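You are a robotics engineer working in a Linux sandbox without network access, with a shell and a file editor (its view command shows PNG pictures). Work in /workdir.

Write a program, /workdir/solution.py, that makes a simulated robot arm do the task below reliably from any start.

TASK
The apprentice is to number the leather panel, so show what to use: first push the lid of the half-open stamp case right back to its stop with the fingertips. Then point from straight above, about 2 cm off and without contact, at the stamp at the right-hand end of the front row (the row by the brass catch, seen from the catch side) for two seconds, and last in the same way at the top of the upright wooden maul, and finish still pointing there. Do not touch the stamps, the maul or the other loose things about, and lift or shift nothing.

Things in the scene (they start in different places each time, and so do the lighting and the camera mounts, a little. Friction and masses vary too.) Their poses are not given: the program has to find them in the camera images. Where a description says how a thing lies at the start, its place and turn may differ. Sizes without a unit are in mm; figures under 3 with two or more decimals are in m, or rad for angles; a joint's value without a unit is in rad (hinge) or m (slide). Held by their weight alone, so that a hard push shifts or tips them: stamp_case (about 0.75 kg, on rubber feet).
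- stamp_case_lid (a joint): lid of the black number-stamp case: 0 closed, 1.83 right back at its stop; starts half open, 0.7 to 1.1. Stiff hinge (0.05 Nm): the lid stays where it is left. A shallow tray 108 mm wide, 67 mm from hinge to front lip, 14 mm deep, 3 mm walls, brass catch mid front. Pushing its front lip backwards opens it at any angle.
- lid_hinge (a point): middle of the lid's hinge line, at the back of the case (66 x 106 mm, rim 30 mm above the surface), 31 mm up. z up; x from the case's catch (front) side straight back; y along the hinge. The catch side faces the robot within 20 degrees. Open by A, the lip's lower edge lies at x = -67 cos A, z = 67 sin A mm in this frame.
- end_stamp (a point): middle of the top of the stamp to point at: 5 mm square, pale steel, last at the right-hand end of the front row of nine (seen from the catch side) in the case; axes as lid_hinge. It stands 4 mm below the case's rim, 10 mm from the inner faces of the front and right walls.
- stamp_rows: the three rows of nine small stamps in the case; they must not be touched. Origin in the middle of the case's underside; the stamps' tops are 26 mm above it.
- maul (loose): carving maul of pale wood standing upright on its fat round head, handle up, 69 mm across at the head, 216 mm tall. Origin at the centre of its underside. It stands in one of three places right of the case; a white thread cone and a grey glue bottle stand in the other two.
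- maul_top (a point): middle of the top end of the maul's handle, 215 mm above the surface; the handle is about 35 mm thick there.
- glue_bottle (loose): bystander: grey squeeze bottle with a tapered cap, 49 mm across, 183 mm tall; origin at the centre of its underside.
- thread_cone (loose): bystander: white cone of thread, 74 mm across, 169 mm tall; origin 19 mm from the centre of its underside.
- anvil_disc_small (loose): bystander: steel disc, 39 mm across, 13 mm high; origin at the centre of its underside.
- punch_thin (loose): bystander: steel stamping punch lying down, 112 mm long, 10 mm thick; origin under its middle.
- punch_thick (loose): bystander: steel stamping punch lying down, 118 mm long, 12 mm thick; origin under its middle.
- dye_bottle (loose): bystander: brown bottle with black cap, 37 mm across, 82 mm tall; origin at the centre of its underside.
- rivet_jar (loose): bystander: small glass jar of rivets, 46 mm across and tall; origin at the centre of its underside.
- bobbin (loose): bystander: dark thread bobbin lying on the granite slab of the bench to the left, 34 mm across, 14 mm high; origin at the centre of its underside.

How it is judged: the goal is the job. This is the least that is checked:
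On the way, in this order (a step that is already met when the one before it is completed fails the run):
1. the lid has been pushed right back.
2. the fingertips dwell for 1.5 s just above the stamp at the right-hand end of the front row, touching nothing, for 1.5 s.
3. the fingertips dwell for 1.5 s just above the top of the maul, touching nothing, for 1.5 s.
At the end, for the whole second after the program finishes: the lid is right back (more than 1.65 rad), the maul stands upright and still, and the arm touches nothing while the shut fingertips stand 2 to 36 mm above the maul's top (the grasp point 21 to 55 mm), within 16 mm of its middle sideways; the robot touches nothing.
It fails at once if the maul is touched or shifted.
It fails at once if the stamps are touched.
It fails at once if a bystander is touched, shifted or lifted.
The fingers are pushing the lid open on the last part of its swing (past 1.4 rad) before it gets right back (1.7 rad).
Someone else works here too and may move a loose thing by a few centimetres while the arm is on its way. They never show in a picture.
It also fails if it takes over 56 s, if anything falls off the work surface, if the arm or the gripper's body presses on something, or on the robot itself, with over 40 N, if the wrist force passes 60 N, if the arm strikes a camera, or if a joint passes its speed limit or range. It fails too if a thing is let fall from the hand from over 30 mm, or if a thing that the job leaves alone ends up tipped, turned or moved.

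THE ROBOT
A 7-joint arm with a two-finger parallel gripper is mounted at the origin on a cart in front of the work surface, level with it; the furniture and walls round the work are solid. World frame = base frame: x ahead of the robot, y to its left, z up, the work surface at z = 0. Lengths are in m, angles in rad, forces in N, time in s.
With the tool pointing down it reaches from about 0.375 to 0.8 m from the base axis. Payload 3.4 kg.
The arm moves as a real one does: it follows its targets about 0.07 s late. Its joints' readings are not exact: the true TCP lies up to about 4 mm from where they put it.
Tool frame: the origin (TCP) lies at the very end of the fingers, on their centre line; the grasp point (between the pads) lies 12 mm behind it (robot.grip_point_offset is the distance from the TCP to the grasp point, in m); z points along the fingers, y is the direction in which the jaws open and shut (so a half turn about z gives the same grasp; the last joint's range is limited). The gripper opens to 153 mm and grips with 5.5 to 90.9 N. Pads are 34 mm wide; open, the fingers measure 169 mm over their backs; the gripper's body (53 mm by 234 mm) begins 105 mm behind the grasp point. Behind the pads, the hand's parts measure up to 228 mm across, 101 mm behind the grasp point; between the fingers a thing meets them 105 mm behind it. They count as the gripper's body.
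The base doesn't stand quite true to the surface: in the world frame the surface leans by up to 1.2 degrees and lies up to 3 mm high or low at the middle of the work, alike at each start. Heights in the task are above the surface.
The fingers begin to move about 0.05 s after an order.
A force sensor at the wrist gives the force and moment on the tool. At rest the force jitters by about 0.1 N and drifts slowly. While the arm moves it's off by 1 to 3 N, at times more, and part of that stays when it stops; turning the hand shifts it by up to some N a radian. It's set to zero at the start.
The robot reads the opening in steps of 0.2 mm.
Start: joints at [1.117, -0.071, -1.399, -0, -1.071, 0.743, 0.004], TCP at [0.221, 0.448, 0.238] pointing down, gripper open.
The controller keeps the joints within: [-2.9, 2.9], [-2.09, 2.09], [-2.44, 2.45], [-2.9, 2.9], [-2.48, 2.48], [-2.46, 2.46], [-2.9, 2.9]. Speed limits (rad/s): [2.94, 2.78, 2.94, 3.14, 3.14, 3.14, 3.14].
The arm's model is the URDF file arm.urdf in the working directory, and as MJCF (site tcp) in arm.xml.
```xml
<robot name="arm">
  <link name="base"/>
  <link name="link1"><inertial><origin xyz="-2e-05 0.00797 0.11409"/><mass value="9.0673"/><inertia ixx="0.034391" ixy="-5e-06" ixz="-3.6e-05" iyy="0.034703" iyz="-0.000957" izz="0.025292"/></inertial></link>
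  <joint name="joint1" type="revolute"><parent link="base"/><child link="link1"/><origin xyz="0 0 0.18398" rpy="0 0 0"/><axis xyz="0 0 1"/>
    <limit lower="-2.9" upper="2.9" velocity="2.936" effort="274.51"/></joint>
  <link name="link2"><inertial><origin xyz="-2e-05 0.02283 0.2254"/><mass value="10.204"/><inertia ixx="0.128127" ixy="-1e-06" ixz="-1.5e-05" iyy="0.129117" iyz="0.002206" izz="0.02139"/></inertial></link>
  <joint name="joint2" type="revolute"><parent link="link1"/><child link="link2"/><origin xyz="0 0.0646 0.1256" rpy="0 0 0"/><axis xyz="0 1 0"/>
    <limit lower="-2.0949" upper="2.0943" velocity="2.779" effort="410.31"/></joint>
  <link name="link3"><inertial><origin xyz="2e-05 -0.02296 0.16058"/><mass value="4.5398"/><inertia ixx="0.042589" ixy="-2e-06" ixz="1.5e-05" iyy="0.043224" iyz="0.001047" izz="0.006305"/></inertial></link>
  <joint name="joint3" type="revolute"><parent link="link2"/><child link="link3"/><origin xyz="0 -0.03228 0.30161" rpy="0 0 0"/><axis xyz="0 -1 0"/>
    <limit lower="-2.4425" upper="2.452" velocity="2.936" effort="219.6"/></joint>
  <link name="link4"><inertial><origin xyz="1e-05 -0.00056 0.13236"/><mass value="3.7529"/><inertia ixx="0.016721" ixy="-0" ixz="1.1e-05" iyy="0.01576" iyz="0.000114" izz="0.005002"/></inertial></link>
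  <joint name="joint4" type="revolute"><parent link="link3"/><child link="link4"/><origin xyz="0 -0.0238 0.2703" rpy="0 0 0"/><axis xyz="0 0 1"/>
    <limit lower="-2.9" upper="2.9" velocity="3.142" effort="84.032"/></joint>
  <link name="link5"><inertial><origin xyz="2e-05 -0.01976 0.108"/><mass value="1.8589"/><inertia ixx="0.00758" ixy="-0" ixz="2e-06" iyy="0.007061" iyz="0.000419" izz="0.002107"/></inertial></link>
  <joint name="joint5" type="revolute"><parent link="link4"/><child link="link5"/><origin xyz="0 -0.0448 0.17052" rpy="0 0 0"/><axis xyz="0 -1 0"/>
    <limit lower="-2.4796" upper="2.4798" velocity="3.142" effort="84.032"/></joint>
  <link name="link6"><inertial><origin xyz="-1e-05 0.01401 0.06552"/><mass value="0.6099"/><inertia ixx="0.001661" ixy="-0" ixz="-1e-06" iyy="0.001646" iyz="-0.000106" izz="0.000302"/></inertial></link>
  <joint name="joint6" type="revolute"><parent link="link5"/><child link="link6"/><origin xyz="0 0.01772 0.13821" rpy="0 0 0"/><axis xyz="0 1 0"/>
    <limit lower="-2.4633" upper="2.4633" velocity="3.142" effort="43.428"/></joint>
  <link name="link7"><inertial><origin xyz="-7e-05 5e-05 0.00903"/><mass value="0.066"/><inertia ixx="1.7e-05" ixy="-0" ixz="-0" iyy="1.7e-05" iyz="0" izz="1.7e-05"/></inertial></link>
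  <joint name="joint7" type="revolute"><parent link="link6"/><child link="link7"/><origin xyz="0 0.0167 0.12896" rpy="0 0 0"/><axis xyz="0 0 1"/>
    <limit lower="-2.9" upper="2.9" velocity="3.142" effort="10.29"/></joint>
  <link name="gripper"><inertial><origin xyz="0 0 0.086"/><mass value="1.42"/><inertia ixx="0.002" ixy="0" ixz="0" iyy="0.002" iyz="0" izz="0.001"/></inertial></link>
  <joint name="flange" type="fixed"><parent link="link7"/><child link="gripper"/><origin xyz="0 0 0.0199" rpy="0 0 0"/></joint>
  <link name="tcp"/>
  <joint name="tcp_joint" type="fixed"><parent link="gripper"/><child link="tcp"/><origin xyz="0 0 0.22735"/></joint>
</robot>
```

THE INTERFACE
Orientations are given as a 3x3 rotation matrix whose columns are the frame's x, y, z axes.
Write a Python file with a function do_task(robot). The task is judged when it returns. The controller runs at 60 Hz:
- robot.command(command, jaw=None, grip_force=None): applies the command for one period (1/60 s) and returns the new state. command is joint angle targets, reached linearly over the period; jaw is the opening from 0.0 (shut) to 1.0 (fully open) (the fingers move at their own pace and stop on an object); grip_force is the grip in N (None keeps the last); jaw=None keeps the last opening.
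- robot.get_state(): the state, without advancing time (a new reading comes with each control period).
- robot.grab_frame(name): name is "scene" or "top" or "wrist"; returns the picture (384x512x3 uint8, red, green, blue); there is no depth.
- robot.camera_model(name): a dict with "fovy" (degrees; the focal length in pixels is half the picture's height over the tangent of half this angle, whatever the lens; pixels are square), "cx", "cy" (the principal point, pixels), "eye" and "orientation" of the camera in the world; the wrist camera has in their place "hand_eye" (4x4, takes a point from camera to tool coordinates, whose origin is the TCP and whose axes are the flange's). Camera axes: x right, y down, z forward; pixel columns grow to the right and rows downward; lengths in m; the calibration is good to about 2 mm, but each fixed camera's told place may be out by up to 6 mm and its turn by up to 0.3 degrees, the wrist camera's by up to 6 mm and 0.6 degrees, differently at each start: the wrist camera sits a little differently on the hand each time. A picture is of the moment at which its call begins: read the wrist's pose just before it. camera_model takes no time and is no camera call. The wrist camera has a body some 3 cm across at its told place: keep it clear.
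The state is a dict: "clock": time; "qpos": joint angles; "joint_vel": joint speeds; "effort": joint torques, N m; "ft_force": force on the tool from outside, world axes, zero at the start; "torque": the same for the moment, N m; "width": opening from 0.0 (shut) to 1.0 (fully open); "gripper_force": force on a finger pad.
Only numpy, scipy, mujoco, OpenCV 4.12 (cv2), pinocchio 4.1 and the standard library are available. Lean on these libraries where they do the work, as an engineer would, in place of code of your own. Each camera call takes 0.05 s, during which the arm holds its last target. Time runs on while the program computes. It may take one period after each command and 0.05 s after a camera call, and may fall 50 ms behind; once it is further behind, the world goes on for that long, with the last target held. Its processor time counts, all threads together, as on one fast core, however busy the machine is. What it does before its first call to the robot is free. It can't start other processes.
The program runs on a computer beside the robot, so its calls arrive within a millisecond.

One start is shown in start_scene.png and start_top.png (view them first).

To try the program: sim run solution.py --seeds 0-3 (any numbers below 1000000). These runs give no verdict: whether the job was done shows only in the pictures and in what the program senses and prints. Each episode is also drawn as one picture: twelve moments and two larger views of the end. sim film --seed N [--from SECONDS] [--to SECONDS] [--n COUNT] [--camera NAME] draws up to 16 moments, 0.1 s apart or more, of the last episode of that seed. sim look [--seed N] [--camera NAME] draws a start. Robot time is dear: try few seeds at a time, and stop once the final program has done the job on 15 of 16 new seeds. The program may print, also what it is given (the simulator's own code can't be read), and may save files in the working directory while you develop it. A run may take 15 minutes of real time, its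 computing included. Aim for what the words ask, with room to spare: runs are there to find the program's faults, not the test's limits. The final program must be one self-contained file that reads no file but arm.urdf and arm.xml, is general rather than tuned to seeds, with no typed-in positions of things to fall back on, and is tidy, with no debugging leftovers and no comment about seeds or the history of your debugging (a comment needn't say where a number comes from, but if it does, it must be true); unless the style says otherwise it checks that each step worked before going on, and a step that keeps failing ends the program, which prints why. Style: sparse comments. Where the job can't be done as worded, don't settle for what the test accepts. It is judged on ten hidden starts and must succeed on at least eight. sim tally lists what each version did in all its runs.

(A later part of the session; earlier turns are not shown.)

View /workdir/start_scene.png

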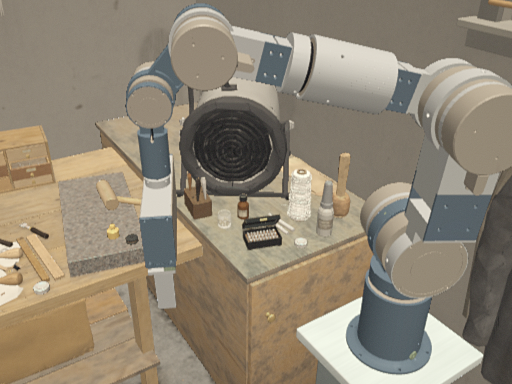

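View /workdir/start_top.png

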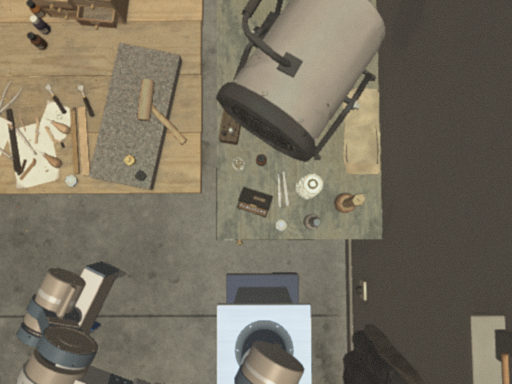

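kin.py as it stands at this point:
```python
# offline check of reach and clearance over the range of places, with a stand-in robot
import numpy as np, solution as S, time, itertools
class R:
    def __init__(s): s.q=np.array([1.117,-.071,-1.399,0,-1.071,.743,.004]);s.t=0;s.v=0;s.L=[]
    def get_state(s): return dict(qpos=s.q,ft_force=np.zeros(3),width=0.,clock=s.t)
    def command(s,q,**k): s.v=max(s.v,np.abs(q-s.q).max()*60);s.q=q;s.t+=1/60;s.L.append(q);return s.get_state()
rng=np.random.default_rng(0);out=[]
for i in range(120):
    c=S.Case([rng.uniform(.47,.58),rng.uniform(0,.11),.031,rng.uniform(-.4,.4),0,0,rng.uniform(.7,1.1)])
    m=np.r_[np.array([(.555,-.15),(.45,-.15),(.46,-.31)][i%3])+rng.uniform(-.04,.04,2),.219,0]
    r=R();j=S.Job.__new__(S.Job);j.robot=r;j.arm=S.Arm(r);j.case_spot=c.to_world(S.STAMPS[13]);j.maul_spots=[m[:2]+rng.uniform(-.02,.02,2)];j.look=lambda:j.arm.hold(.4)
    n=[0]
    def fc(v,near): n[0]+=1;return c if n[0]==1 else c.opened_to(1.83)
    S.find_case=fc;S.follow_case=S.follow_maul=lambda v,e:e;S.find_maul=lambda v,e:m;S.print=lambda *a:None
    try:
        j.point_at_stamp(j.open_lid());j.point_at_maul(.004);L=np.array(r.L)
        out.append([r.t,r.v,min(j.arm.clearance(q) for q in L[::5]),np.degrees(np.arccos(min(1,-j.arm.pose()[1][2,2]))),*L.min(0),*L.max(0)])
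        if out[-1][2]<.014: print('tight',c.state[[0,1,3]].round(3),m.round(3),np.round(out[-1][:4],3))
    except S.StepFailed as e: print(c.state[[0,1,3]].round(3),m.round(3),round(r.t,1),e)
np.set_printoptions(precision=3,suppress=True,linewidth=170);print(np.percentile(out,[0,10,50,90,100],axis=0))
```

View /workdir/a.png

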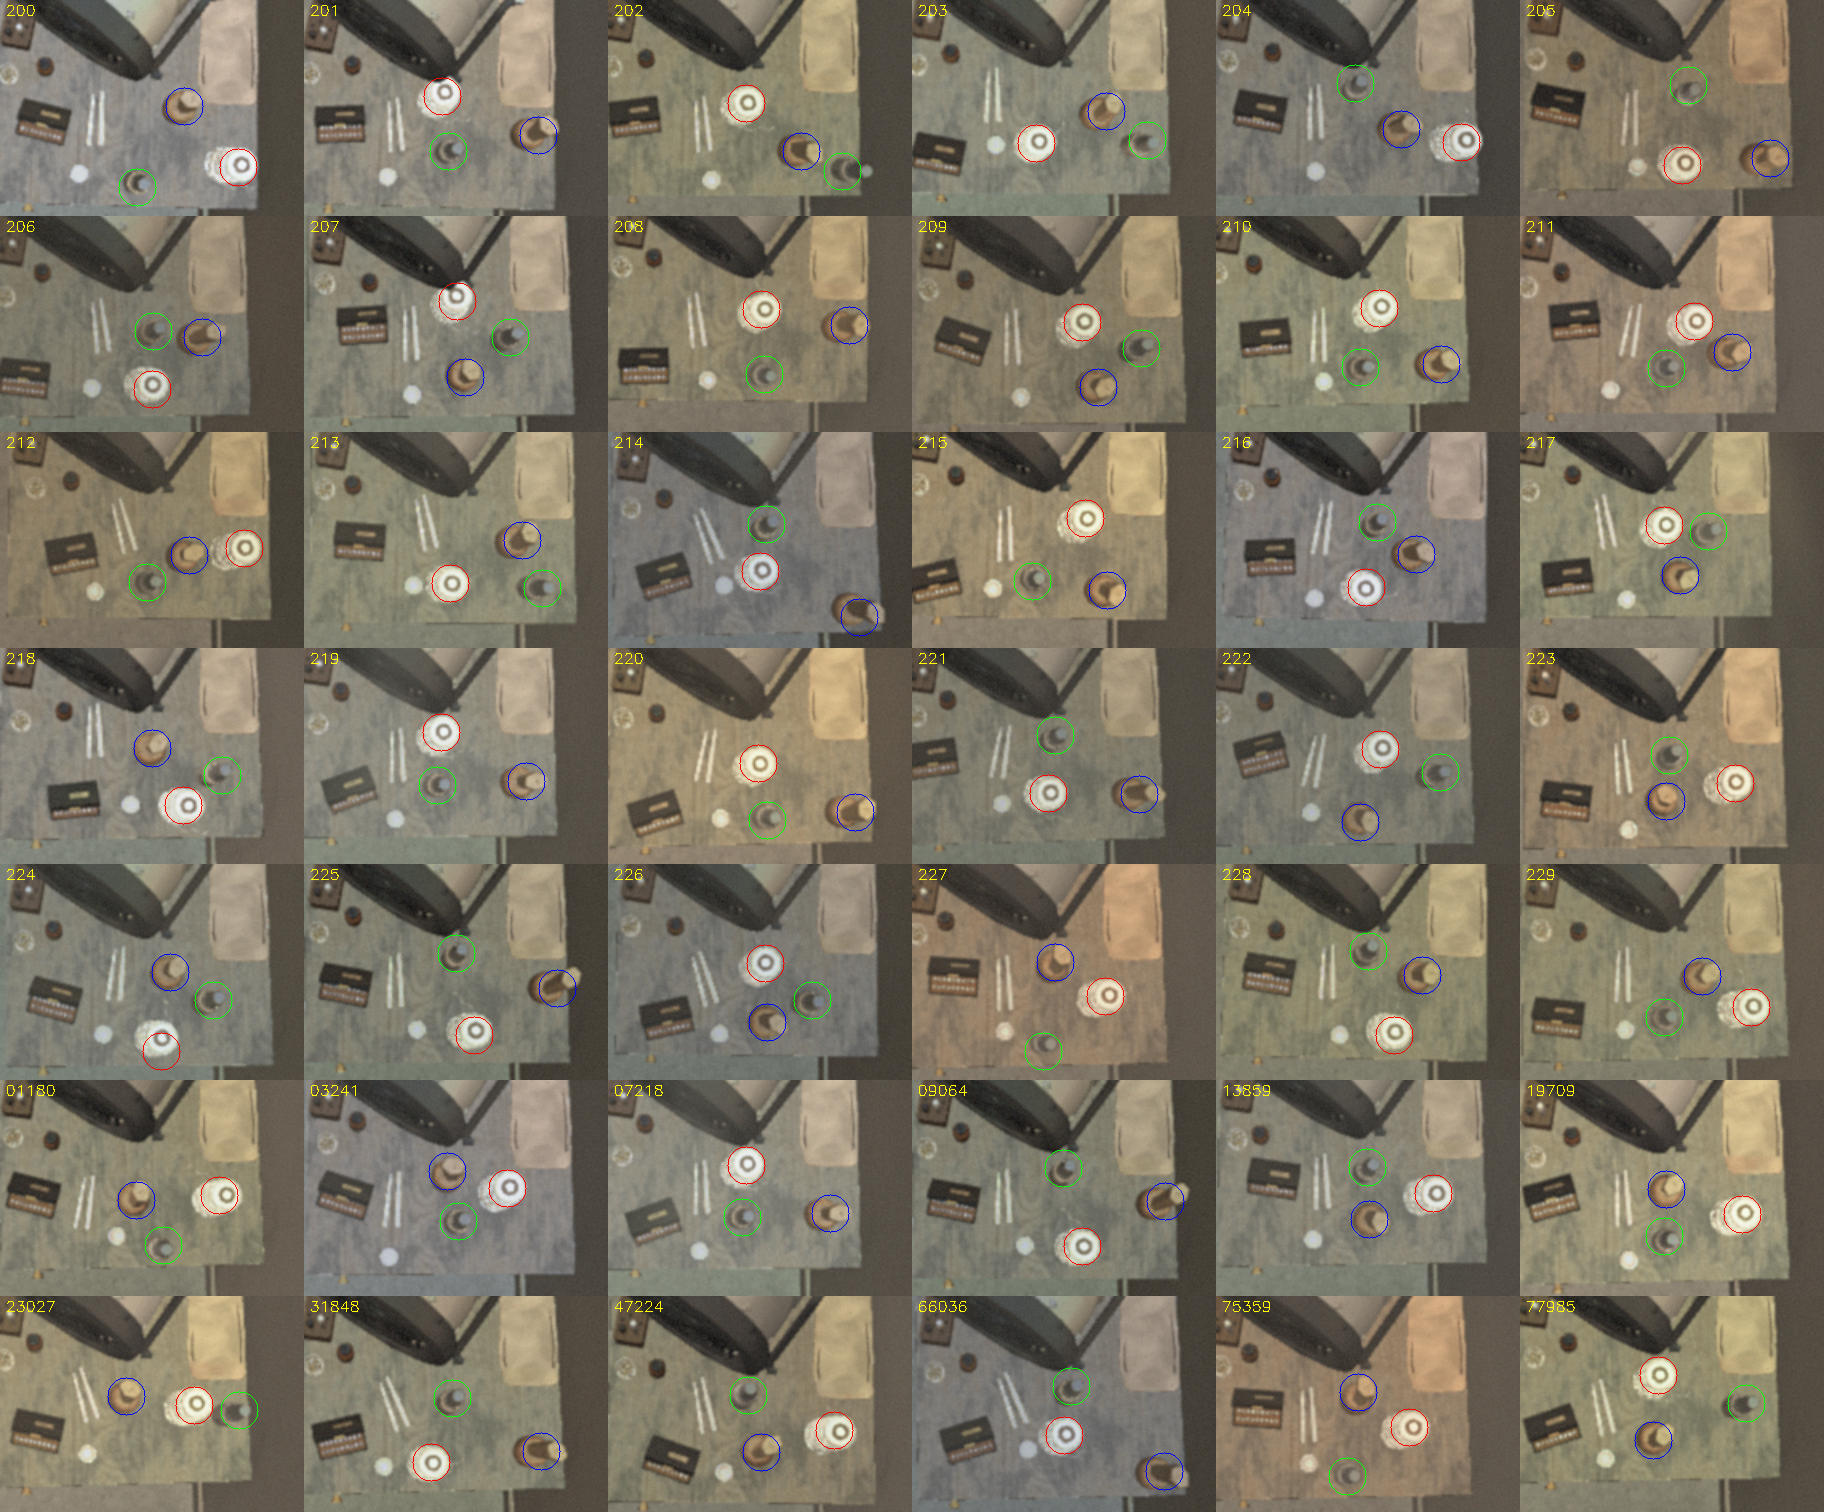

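```bash
cd /workdir; python3 - <<'E'
t=open('kin.py').read()
t=t.replace("    n=[0]\n","""    while True:
        T=[np.array(p)+rng.uniform(-.05,.05,2) for p in[(.55,-.15),(.46,-.13)]]
        B=c.to_world(S.box(np.linspace(-.066,0,5),(-.053,),(0,)))[:,:2]
        if S.cdist(T,B).min()>.08: break
    j.tall_things=T
    n=[0]
""").replace("j.point_at_stamp(j.open_lid());","j.point_at_stamp(j.open_lid());tall=min(j.arm.clearance(q,T) for q in r.L[::5]);sl=S.slant(j.arm.pose()[1]);TT.append([tall,sl]);tall<.01 and print('tall',c.state[[0,1,3]].round(3),np.round(T,3).tolist(),round(tall,3));").replace("out=[]","out=[];TT=[]").replace("rng.uniform(0,.11)","rng.uniform(-.01,.1)").replace("(.47,.58)","(.47,.6)")
t+="print(np.percentile(TT,[0,2,10,50,90,100],axis=0))\n"
open('kin.py','w').write(t)
E
python3 kin.py; python3 mk.py; cp dev.py probe.py; cat >> probe.py <<'E'
_pa=Job.point_at
def _probe(self,thing,follow,target_of,axes):
    ok=_pa(self,thing,follow,target_of,axes)
    if isinstance(thing,Case) or not ok: return ok
    a=self.arm;p,R=a.pose();F=[]
    for q in a.plan([(p-UP*d,R) for d in np.arange(0,.035,.008/60)]):
        F.append(a.command(q)[2])
        if len(F)>40 and np.mean(F[-2:])>np.median(F[-40:-6])+1.0: break
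    z=a.tool_pose(a.state['qpos'])[0][2];print('PROBE touched after %.1f mm at z %.4f'%((p[2]-z)*1e3,z));a.move(p)
    return ok
Job.point_at=_probe
_ra=Arm.roomy_axes
Arm.roomy_axes=lambda s,ch,*a:_ra(s,ch[8:] if len(ch)==12 else ch,*a)
def _once(name,k):
    f=globals()[name];n=[0]
    def g(*a):
        n[0]+=1;r=f(*a);return None if n[0] in k else r
    globals()[name]=g
_once('follow_case',(2,7));_once('follow_maul',(2,))
E
sim run probe.py --seeds 1012
```

```text
[0.593 0.004 0.292] [ 0.545 -0.156  0.219  0.   ] 16.5 the way to [ 0.555 -0.05   0.136] is too close to the drum or the wall
tight [ 0.472  0.043 -0.254] [ 0.587 -0.113  0.219  0.   ] [3.0183e+01 1.3100e+00 1.0000e-02 0.0000e+00]
tight [ 0.58  -0.01   0.312] [ 0.469 -0.275  0.219  0.   ] [3.185e+01 1.290e+00 1.300e-02 0.000e+00]
tight [0.587 0.018 0.395] [ 0.419 -0.152  0.219  0.   ] [3.060e+01 1.233e+00 1.300e-02 0.000e+00]
[[29.767  1.136  0.01   0.    -0.59  -0.785 -2.299 -0.472 -1.462 -0.272 -2.534  1.117 -0.071 -1.265 -0.    -0.828  0.744  0.004]
 [30.113  1.179  0.02   0.    -0.544 -0.718 -2.254 -0.213 -1.414 -0.103 -2.141  1.117 -0.002 -1.147 -0.    -0.69   0.744  0.004]
 [30.467  1.25   0.025  0.    -0.384 -0.532 -2.135 -0.11  -1.324  0.215 -2.004  1.117  0.167 -0.952  0.017 -0.637  0.744  0.004]
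 [31.253  1.339  0.056  7.162 -0.279 -0.393 -1.977 -0.091 -1.289  0.246 -1.814  1.117  0.37  -0.688  0.147 -0.629  0.744  0.004]
 [33.133  1.515  0.094 11.459 -0.229 -0.303 -1.869 -0.085 -1.288  0.283 -1.42   1.117  0.632 -0.324  0.492 -0.629  0.745  0.004]]
[[ 0.013  0.   ]
 [ 0.016  0.   ]
 [ 0.021  0.   ]
 [ 0.04   0.   ]
 [ 0.079  1.146]
 [ 0.134 13.297]]
seed 1012: ran (47.71 s, 0.61 s of it while the program computed)
  peaks (forces smoothed over 0.04 s; joint_speed as a share of its limit): {'wrist_N': 5.67, 'joint_speed': 0.38}
  printed:
      2.7 find_case [0.4883 0.0917 0.0361 0.2409 0.0116 0.0057 0.9023] agree 0.88
      4.2 follow_case [0.4881 0.0907 0.0352 0.2405 0.015  0.004  0.9071] agree 0.90
      5.4 follow_case [ 0.4881  0.0901  0.0361  0.2387  0.0171 -0.0001  0.9103] agree 0.90
      7.2 find_case [0.4885 0.0915 0.0361 0.2406 0.0108 0.0015 0.9062] agree 0.87
    lid seen at 0.90, now 0.91 rad; case 0.2 mm from before
      8.6 follow_case [0.4881 0.0906 0.0354 0.2398 0.0162 0.0016 0.9095] agree 0.90
      9.7 follow_case [ 0.488   0.0901  0.0363  0.2388  0.018  -0.0027  0.9133] agree 0.89
     13.5 follow_case [0.4877 0.0907 0.0361 0.2389 0.0197 0.0033 1.6564] agree 0.96
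    felt the lid's stop
    creep: remaining 0.174 went 0.212 rest 0.10 [ 0.3  0.1  0.2  0.  -0.  -0.1  0.1  0.2  0.3  0.2  0.1  0.2  0.1  0.1  0.1  0.   0.   0.  -0.   0.   0.4] [-0.  -0.1  0.   0.3  0.5  0.7  0.7  0.3  0.5  0.7]
     19.6 find_case [0.4885 0.0914 0.036  0.2409 0.0189 0.0012 1.8603] agree 0.96
    lid seen at 0.91, now 1.86 rad; case 0.2 mm from before
     21.6 follow_case [0.4885 0.0903 0.0369 0.2391 0.0116 0.0029 1.8538] agree 0.97
     22.7 follow_case [0.4887 0.0901 0.0371 0.2381 0.0096 0.0066 1.8496] agree 0.92
     24.6 find_case [0.4884 0.0913 0.0362 0.241  0.0191 0.0004 1.8613] agree 0.95
     26.5 follow_case [0.4885 0.0903 0.0368 0.239  0.0117 0.002  1.8555] agree 0.96
     27.6 follow_case [0.4887 0.0901 0.0371 0.2381 0.0099 0.0053 1.8514] agree 0.92
     30.0 follow_case [0.4887 0.0901 0.0371 0.2385 0.0098 0.0066 1.8502] agree 0.95
    pointed at the end stamp at [0.448 0.04  0.03 ], 0 degrees from upright
     33.8 find_maul [ 0.5715 -0.1296  0.2198  8.6125] agree 0.33
     35.5 follow_maul [ 0.5719 -0.1299  0.2198  8.6103] agree 0.96
     36.6 follow_maul [ 0.5722 -0.1301  0.2198  8.624 ] agree 1.00
     38.4 find_maul [ 0.5719 -0.1298  0.2199  8.611 ] agree 1.00
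     39.7 follow_maul [ 0.572  -0.1299  0.2198  8.6097] agree 1.00
     40.8 follow_maul [ 0.5722 -0.1301  0.2198  8.6235] agree 1.00
     43.2 follow_maul [ 0.5721 -0.1301  0.2198  8.6166] agree 1.00
    PROBE touched after 19.9 mm at z 0.2199
    pointing at the maul at [ 0.572 -0.13   0.22 ], 0 degrees from upright
    peak after creep 1.06
    min clearance 0.016
    data/r_62949.pkl
seed 1012 drawn, picture: /workdir/pics/film_34_1012.png
1 run
```

```bash
cd /workdir; awk 'length>120' solution.py; sed -n '/^def spot_tall/,/^# ----/p' solution.py; sim run solution.py --seeds 2000-2015 | grep -v drawn
```

```text
def spot_tall_things(view, case_spot):
    """Right of the case: reddish patches that may be the maul, likeliest first, then the cone and the bottle."""
    def plan(z):
        return view.plan(SURFACE_X, (SURFACE_Y[0], case_spot[1] - 0.07), z, 0.002)[:2]

    def patches(points, feature, size):
        feature = np.maximum(feature - np.median(feature), 0)
        score = cv2.GaussianBlur(feature, (0, 0), size) - cv2.GaussianBlur(feature, (0, 0), 2.5 * size)
        peaks = (score == maximum_filter(score, 41)) & (score > 0.01) & (points[..., 0] < SURFACE_X[1] - 0.03)
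        return list(points[peaks][np.argsort(-score[peaks]), :2])

    points, colours = plan(0.04)
    mauls = patches(points, np.log((colours[..., 0] + 10) / (colours[..., 1] + 10)), 8)[:2]
    if not mauls:
        raise StepFailed("the top camera shows no wooden maul")
    points, colours = plan(0.12)
    cone = patches(points, np.log(colours[..., 2] + 10), 12)[:1]
    red = cv2.GaussianBlur(colours[..., 0], (0, 0), 1)
    shade = np.maximum(0.85 - red / np.median(red), 0)
    regions = cv2.connectedComponents((shade > 0.03).astype(np.uint8))[1]
    shade[np.isin(regions, np.r_[regions[-1], regions[:, -1], regions[:, 0]])] = 0  # the drum, the case, the wall
    bottle = [spot for spot in patches(points, 3 * shade, 7) if cdist([spot], mauls[:1] + cone).min() > 0.065][:1]
    return mauls, cone + bottle


# ---------------------------------------------------------------- the case, from the wrist camera
seed 2000: ran (30.31 s, 0.14 s of it while the program computed)
  peaks (forces smoothed over 0.04 s; joint_speed as a share of its limit): {'wrist_N': 2.3, 'joint_speed': 0.38}; upsets: ['stamp_case was moved 18 mm at 1.3 s']
  printed:
    felt the lid's stop
    lid seen at 0.97, now 1.86 rad; case 0.1 mm from before
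    pointed at the end stamp at [0.466 0.052 0.03 ], 0 degrees from upright
    pointing at the maul at [ 0.522 -0.256  0.22 ], 0 degrees from upright
seed 2001: ran (30.31 s, 0.14 s of it while the program computed)
  peaks (forces smoothed over 0.04 s; joint_speed as a share of its limit): {'wrist_N': 2.23, 'joint_speed': 0.36}
  printed:
    felt the lid's stop
    lid seen at 0.88, now 1.86 rad; case 0.4 mm from before
    pointed at the end stamp at [0.557 0.014 0.029], 0 degrees from upright
    pointing at the maul at [ 0.445 -0.147  0.219], 0 degrees from upright
seed 2002: ran (30.22 s, 0.12 s of it while the program computed)
  peaks (forces smoothed over 0.04 s; joint_speed as a share of its limit): {'wrist_N': 2.39, 'joint_speed': 0.41}
  printed:
    felt the lid's stop
    lid seen at 0.99, now 1.86 rad; case 0.2 mm from before
    pointed at the end stamp at [ 0.437 -0.015  0.031], 0 degrees from upright
    pointing at the maul at [ 0.463 -0.205  0.22 ], 0 degrees from upright
seed 2003: ran (30.37 s, 0.12 s of it while the program computed)
  peaks (forces smoothed over 0.04 s; joint_speed as a share of its limit): {'wrist_N': 2.25, 'joint_speed': 0.38}
  printed:
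    felt the lid's stop
    lid seen at 1.11, now 1.86 rad; case 0.6 mm from before
    pointed at the end stamp at [0.46  0.037 0.03 ], 0 degrees from upright
    pointing at the maul at [ 0.57  -0.135  0.22 ], 0 degrees from upright
seed 2004: ran (31.18 s, 0.13 s of it while the program computed)
  peaks (forces smoothed over 0.04 s; joint_speed as a share of its limit): {'wrist_N': 2.23, 'joint_speed': 0.38}; upsets: ['stamp_case was moved 35 mm at 1.6 s']
  printed:
    felt the lid's stop
    lid seen at 0.92, now 1.86 rad; case 0.6 mm from before
    pointed at the end stamp at [0.517 0.03  0.03 ], 0 degrees from upright
    pointing at the maul at [ 0.515 -0.339  0.219], 10 degrees from upright
seed 2005: ran (30.45 s, 0.13 s of it while the program computed)
  peaks (forces smoothed over 0.04 s; joint_speed as a share of its limit): {'wrist_N': 2.41, 'joint_speed': 0.37}; upsets: ['stamp_case was moved 27 mm at 1.8 s']
  printed:
    felt the lid's stop
    lid seen at 0.71, now 1.86 rad; case 0.2 mm from before
    pointed at the end stamp at [0.512 0.03  0.03 ], 0 degrees from upright
    pointing at the maul at [ 0.446 -0.323  0.219], 7 degrees from upright
seed 2006: ran (30.49 s, 0.12 s of it while the program computed)
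  peaks (forces smoothed over 0.04 s; joint_speed as a share of its limit): {'wrist_N': 2.41, 'joint_speed': 0.39}; upsets: ['stamp_case was moved 24 mm at 1.5 s']
  printed:
    felt the lid's stop
    lid seen at 0.83, now 1.86 rad; case 0.6 mm from before
    pointed at the end stamp at [0.46  0.046 0.03 ], 0 degrees from upright
    pointing at the maul at [ 0.572 -0.171  0.219], 0 degrees from upright
seed 2007: ran (29.89 s, 0.12 s of it while the program computed)
  peaks (forces smoothed over 0.04 s; joint_speed as a share of its limit): {'wrist_N': 2.25, 'joint_speed': 0.37}; upsets: ['stamp_case was moved 34 mm at 1.5 s']
  printed:
    felt the lid's stop
    lid seen at 0.82, now 1.86 rad; case 0.2 mm from before
    pointed at the end stamp at [0.529 0.006 0.03 ], 0 degrees from upright
    pointing at the maul at [ 0.496 -0.192  0.219], 0 degrees from upright
seed 2008: ran (30.62 s, 0.12 s of it while the program computed)
  peaks (forces smoothed over 0.04 s; joint_speed as a share of its limit): {'wrist_N': 2.54, 'joint_speed': 0.39}
  printed:
    felt the lid's stop
    lid seen at 0.82, now 1.87 rad; case 0.2 mm from before
    pointed at the end stamp at [0.478 0.018 0.03 ], 0 degrees from upright
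    pointing at the maul at [ 0.583 -0.191  0.219], 0 degrees from upright
seed 2009: ran (31.08 s, 0.13 s of it while the program computed)
  peaks (forces smoothed over 0.04 s; joint_speed as a share of its limit): {'wrist_N': 2.38, 'joint_speed': 0.37}; upsets: ['stamp_case was moved 31 mm at 1.5 s']
  printed:
    felt the lid's stop
    lid seen at 0.85, now 1.86 rad; case 0.5 mm from before
    pointed at the end stamp at [0.476 0.043 0.03 ], 0 degrees from upright
    pointing at the maul at [ 0.471 -0.348  0.219], 11 degrees from upright
seed 2010: ran (30.3 s, 0.12 s of it while the program computed)
  peaks (forces smoothed over 0.04 s; joint_speed as a share of its limit): {'wrist_N': 2.07, 'joint_speed': 0.37}
  printed:
    felt the lid's stop
    lid seen at 1.05, now 1.87 rad; case 0.2 mm from before
    pointed at the end stamp at [0.494 0.048 0.03 ], 0 degrees from upright
    pointing at the maul at [ 0.499 -0.197  0.22 ], 0 degrees from upright
seed 2011: ran (30.02 s, 0.16 s of it while the program computed)
  peaks (forces smoothed over 0.04 s; joint_speed as a share of its limit): {'wrist_N': 2.19, 'joint_speed': 0.39}; upsets: ['stamp_case was moved 30 mm at 1.8 s']
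  printed:
    felt the lid's stop
    lid seen at 0.98, now 1.86 rad; case 0.2 mm from before
    pointed at the end stamp at [0.476 0.009 0.031], 0 degrees from upright
    pointing at the maul at [ 0.462 -0.176  0.219], 0 degrees from upright
seed 2012: ran (31.18 s, 0.13 s of it while the program computed)
  peaks (forces smoothed over 0.04 s; joint_speed as a share of its limit): {'wrist_N': 2.07, 'joint_speed': 0.36}
  printed:
    felt the lid's stop
    lid seen at 1.05, now 1.87 rad; case 0.3 mm from before
    pointed at the end stamp at [0.527 0.057 0.03 ], 0 degrees from upright
    pointing at the maul at [ 0.481 -0.328  0.219], 9 degrees from upright
seed 2013: ran (30.35 s, 0.18 s of it while the program computed)
  peaks (forces smoothed over 0.04 s; joint_speed as a share of its limit): {'wrist_N': 2.25, 'joint_speed': 0.4}; upsets: ['stamp_case was moved 24 mm at 1.4 s']
  printed:
    felt the lid's stop
    lid seen at 1.04, now 1.86 rad; case 0.3 mm from before
    pointed at the end stamp at [0.411 0.043 0.03 ], 0 degrees from upright
    pointing at the maul at [ 0.56  -0.176  0.22 ], 0 degrees from upright
seed 2014: ran (30.0 s, 0.1 s of it while the program computed)
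  peaks (forces smoothed over 0.04 s; joint_speed as a share of its limit): {'wrist_N': 2.05, 'joint_speed': 0.36}; upsets: ['stamp_case was moved 28 mm at 1.7 s']
  printed:
    felt the lid's stop
    lid seen at 1.03, now 1.86 rad; case 0.6 mm from before
    pointed at the end stamp at [ 0.524 -0.006  0.03 ], 0 degrees from upright
    pointing at the maul at [ 0.449 -0.092  0.219], 0 degrees from upright
seed 2015: ran (30.52 s, 0.2 s of it while the program computed)
  peaks (forces smoothed over 0.04 s; joint_speed as a share of its limit): {'wrist_N': 2.58, 'joint_speed': 0.4}; upsets: ['stamp_case was moved 31 mm at 1.6 s']
  printed:
    felt the lid's stop
    lid seen at 0.77, now 1.86 rad; case 0.5 mm from before
    pointed at the end stamp at [ 0.477 -0.033  0.03 ], 0 degrees from upright
    pointing at the maul at [ 0.574 -0.139  0.22 ], 0 degrees from upright
16 run
```

```bash
cd /workdir; python3 -c "
import cv2,glob,numpy as np
ims=[]
for s in range(2000,2016):
    im=cv2.imread(glob.glob(f'pics/film_*_{s}.png')[0]);a=np.hstack([cv2.resize(im[745:1065,200:480],(245,280)),cv2.resize(im[815:1000,830:1075],(245,185)).repeat(1,0)[:185].copy().__array__() if 0 else cv2.resize(im[790:1010,835:1028],(245,280))]);cv2.putText(a,str(s),(5,15),0,.5,(0,255,255));ims.append(a)
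cv2.imwrite('a.png',np.vstack([np.hstack(ims[i:i+4]) for i in range(0,16,4)]))"
sim film --seed 2014 --from 6 --to 20 --n 9 --camera wrist; sim tally
```

View /workdir/a.png

```text
picture: /workdir/pics/part_2_2014.png
version 1, p0.py: 1 runs, on seeds 0; peak wrist force 0 N, highest fall 0 mm, largest shift of a thing to be left alone 0 mm
version 2, p1.py: 2 runs, on seeds 1-2; peak wrist force 2 N, highest fall 0 mm, largest shift of a thing to be left alone 0 mm
version 3, dev.py: 2 runs, on seeds 1-2; peak wrist force 2 N, highest fall 0 mm, largest shift of a thing to be left alone 0 mm
version 4, probe.py: 2 runs, on seeds 7-8; peak wrist force 8 N, highest fall 0 mm, largest shift of a thing to be left alone 0 mm
version 5, dev.py: 6 runs, on seeds 10-15; peak wrist force 2 N, highest fall 0 mm, largest shift of a thing to be left alone 0 mm
version 6, dev.py: 4 runs, on seeds 214,219,225,227; peak wrist force 2 N, highest fall 0 mm, largest shift of a thing to be left alone 0 mm
version 7, solution.py: 16 runs, on seeds 1000-1015; peak wrist force 3 N, highest fall 0 mm, largest shift of a thing to be left alone 0 mm
version 8, probe.py: 1 runs, on seeds 1012; peak wrist force 6 N, highest fall 0 mm, largest shift of a thing to be left alone 0 mm
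version 9, solution.py as it stands: 16 runs, on seeds 2000-2015; peak wrist force 3 N, highest fall 0 mm, largest shift of a thing to be left alone 0 mm
```

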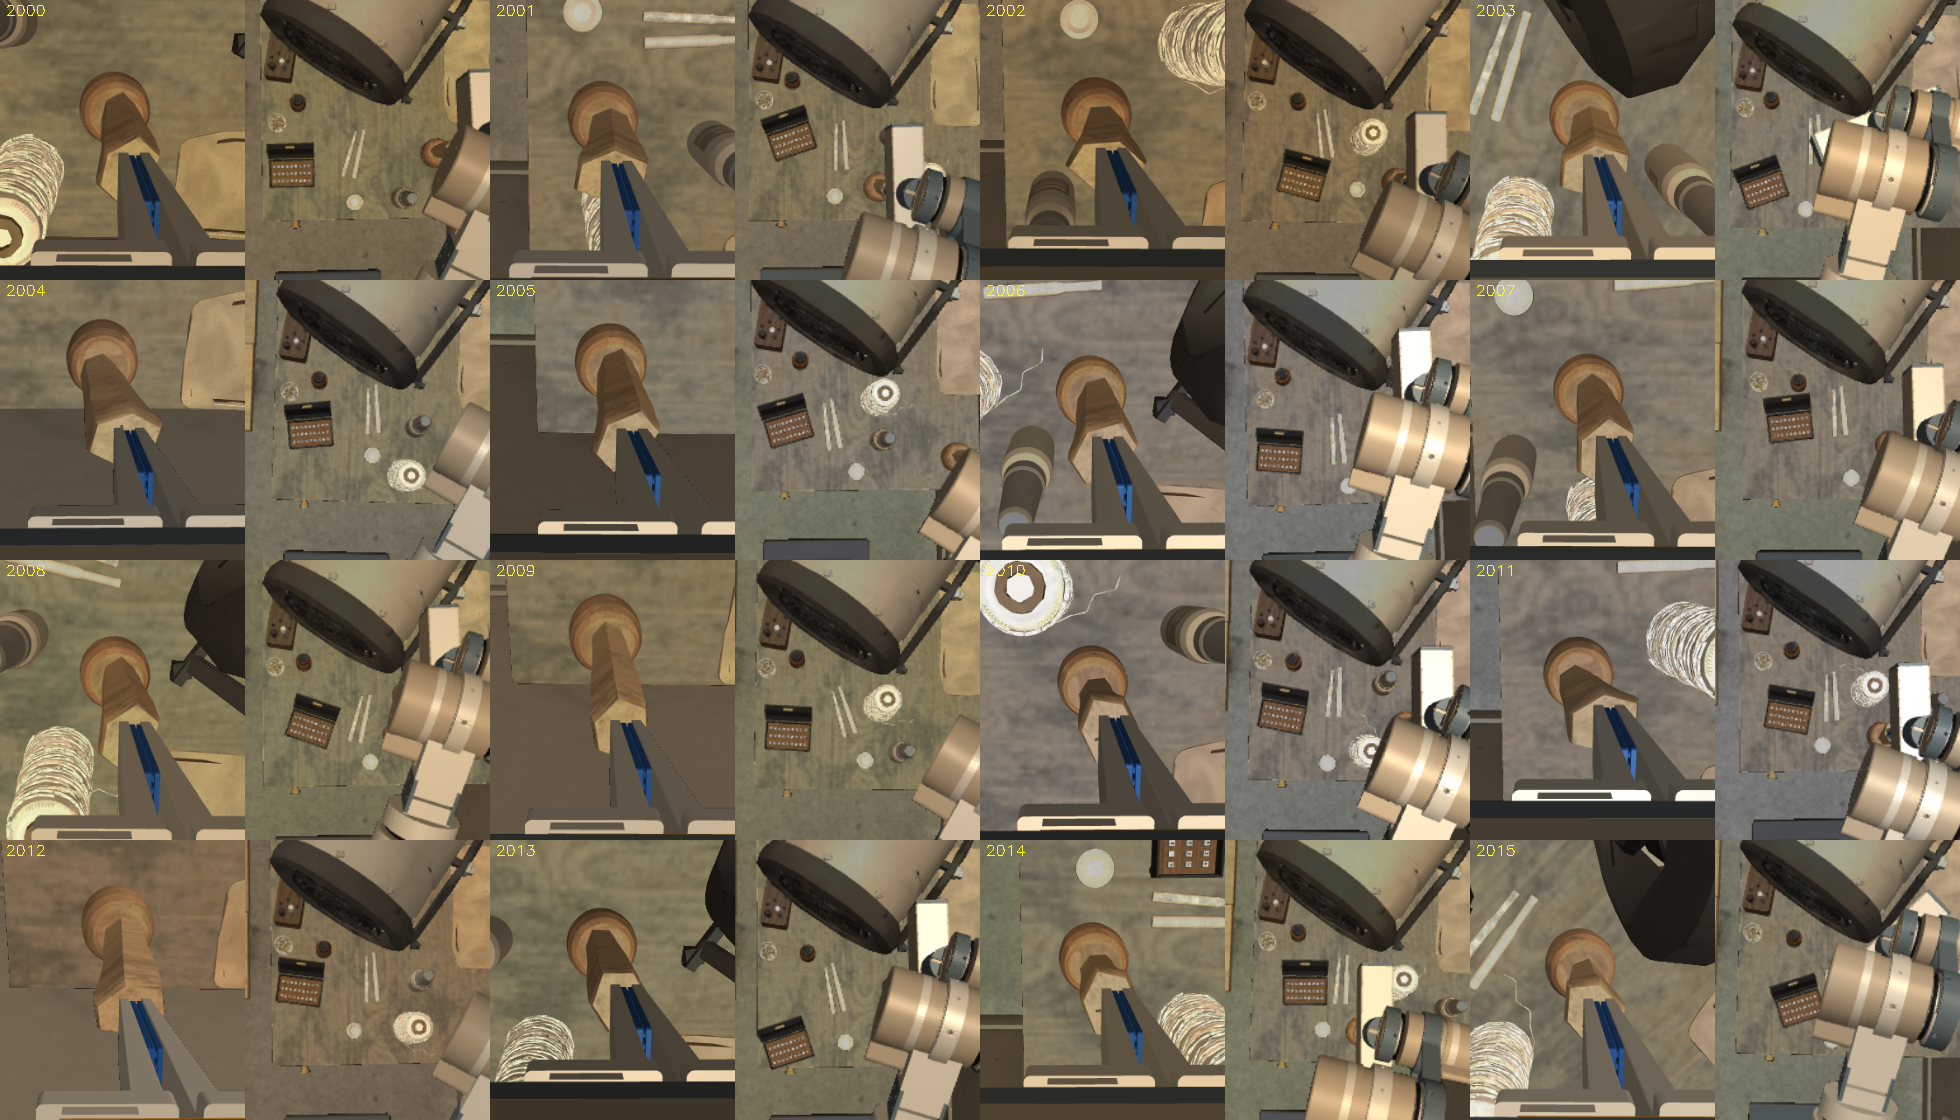

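View /workdir/pics/part_2_2014.png

```bash
cd /workdir; mkdir -p scratch; mv p0.py p1.py g*.py t[1-6].py ba*.py z.py z_*.png sheet.py show.py kin.py mk.py dev.py probe.py v1.py a.png b.png data scratch/; rm -rf __pycache__; ls; grep -n -i 'seed\|debug\|pickle' solution.py
```

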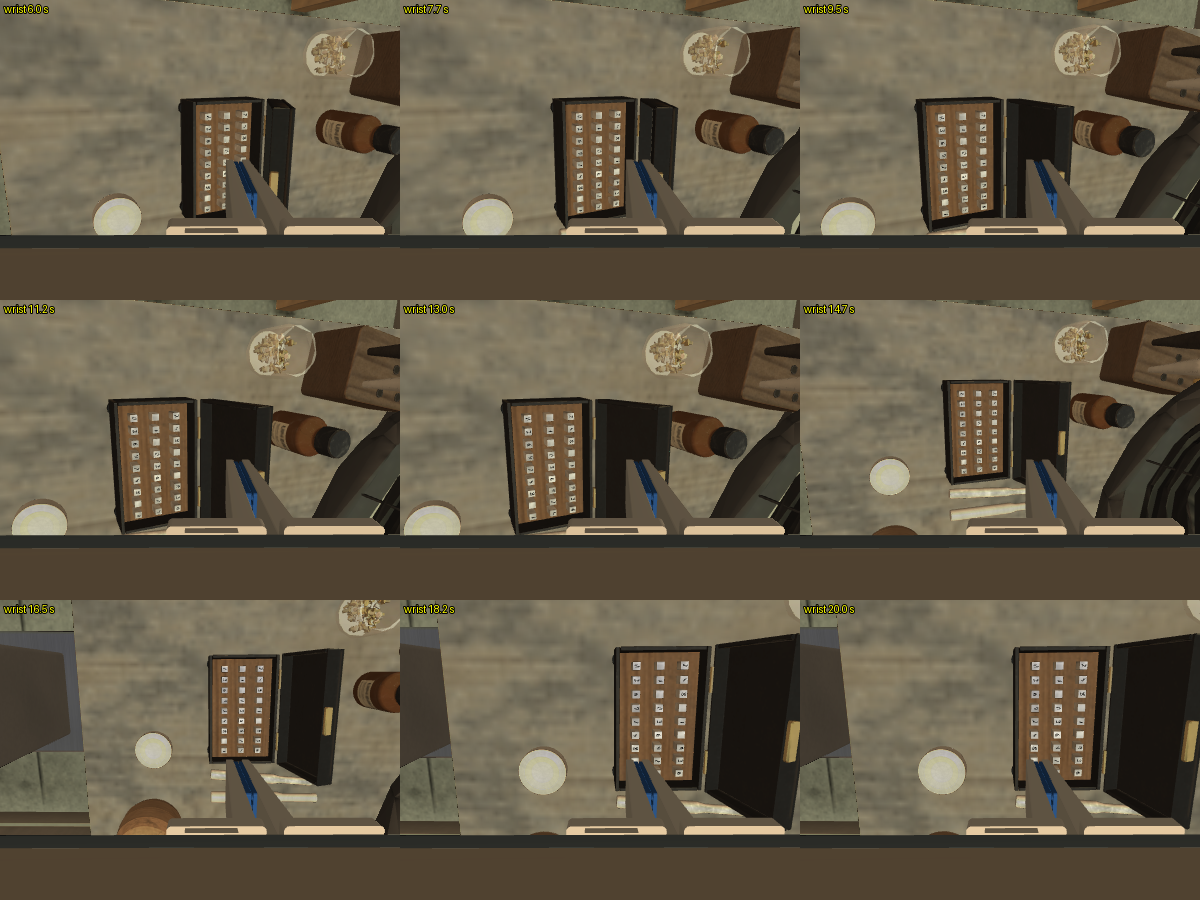

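```text
arm.urdf
arm.xml
pics
scratch
solution.py
start_scene.png
start_top.png
```

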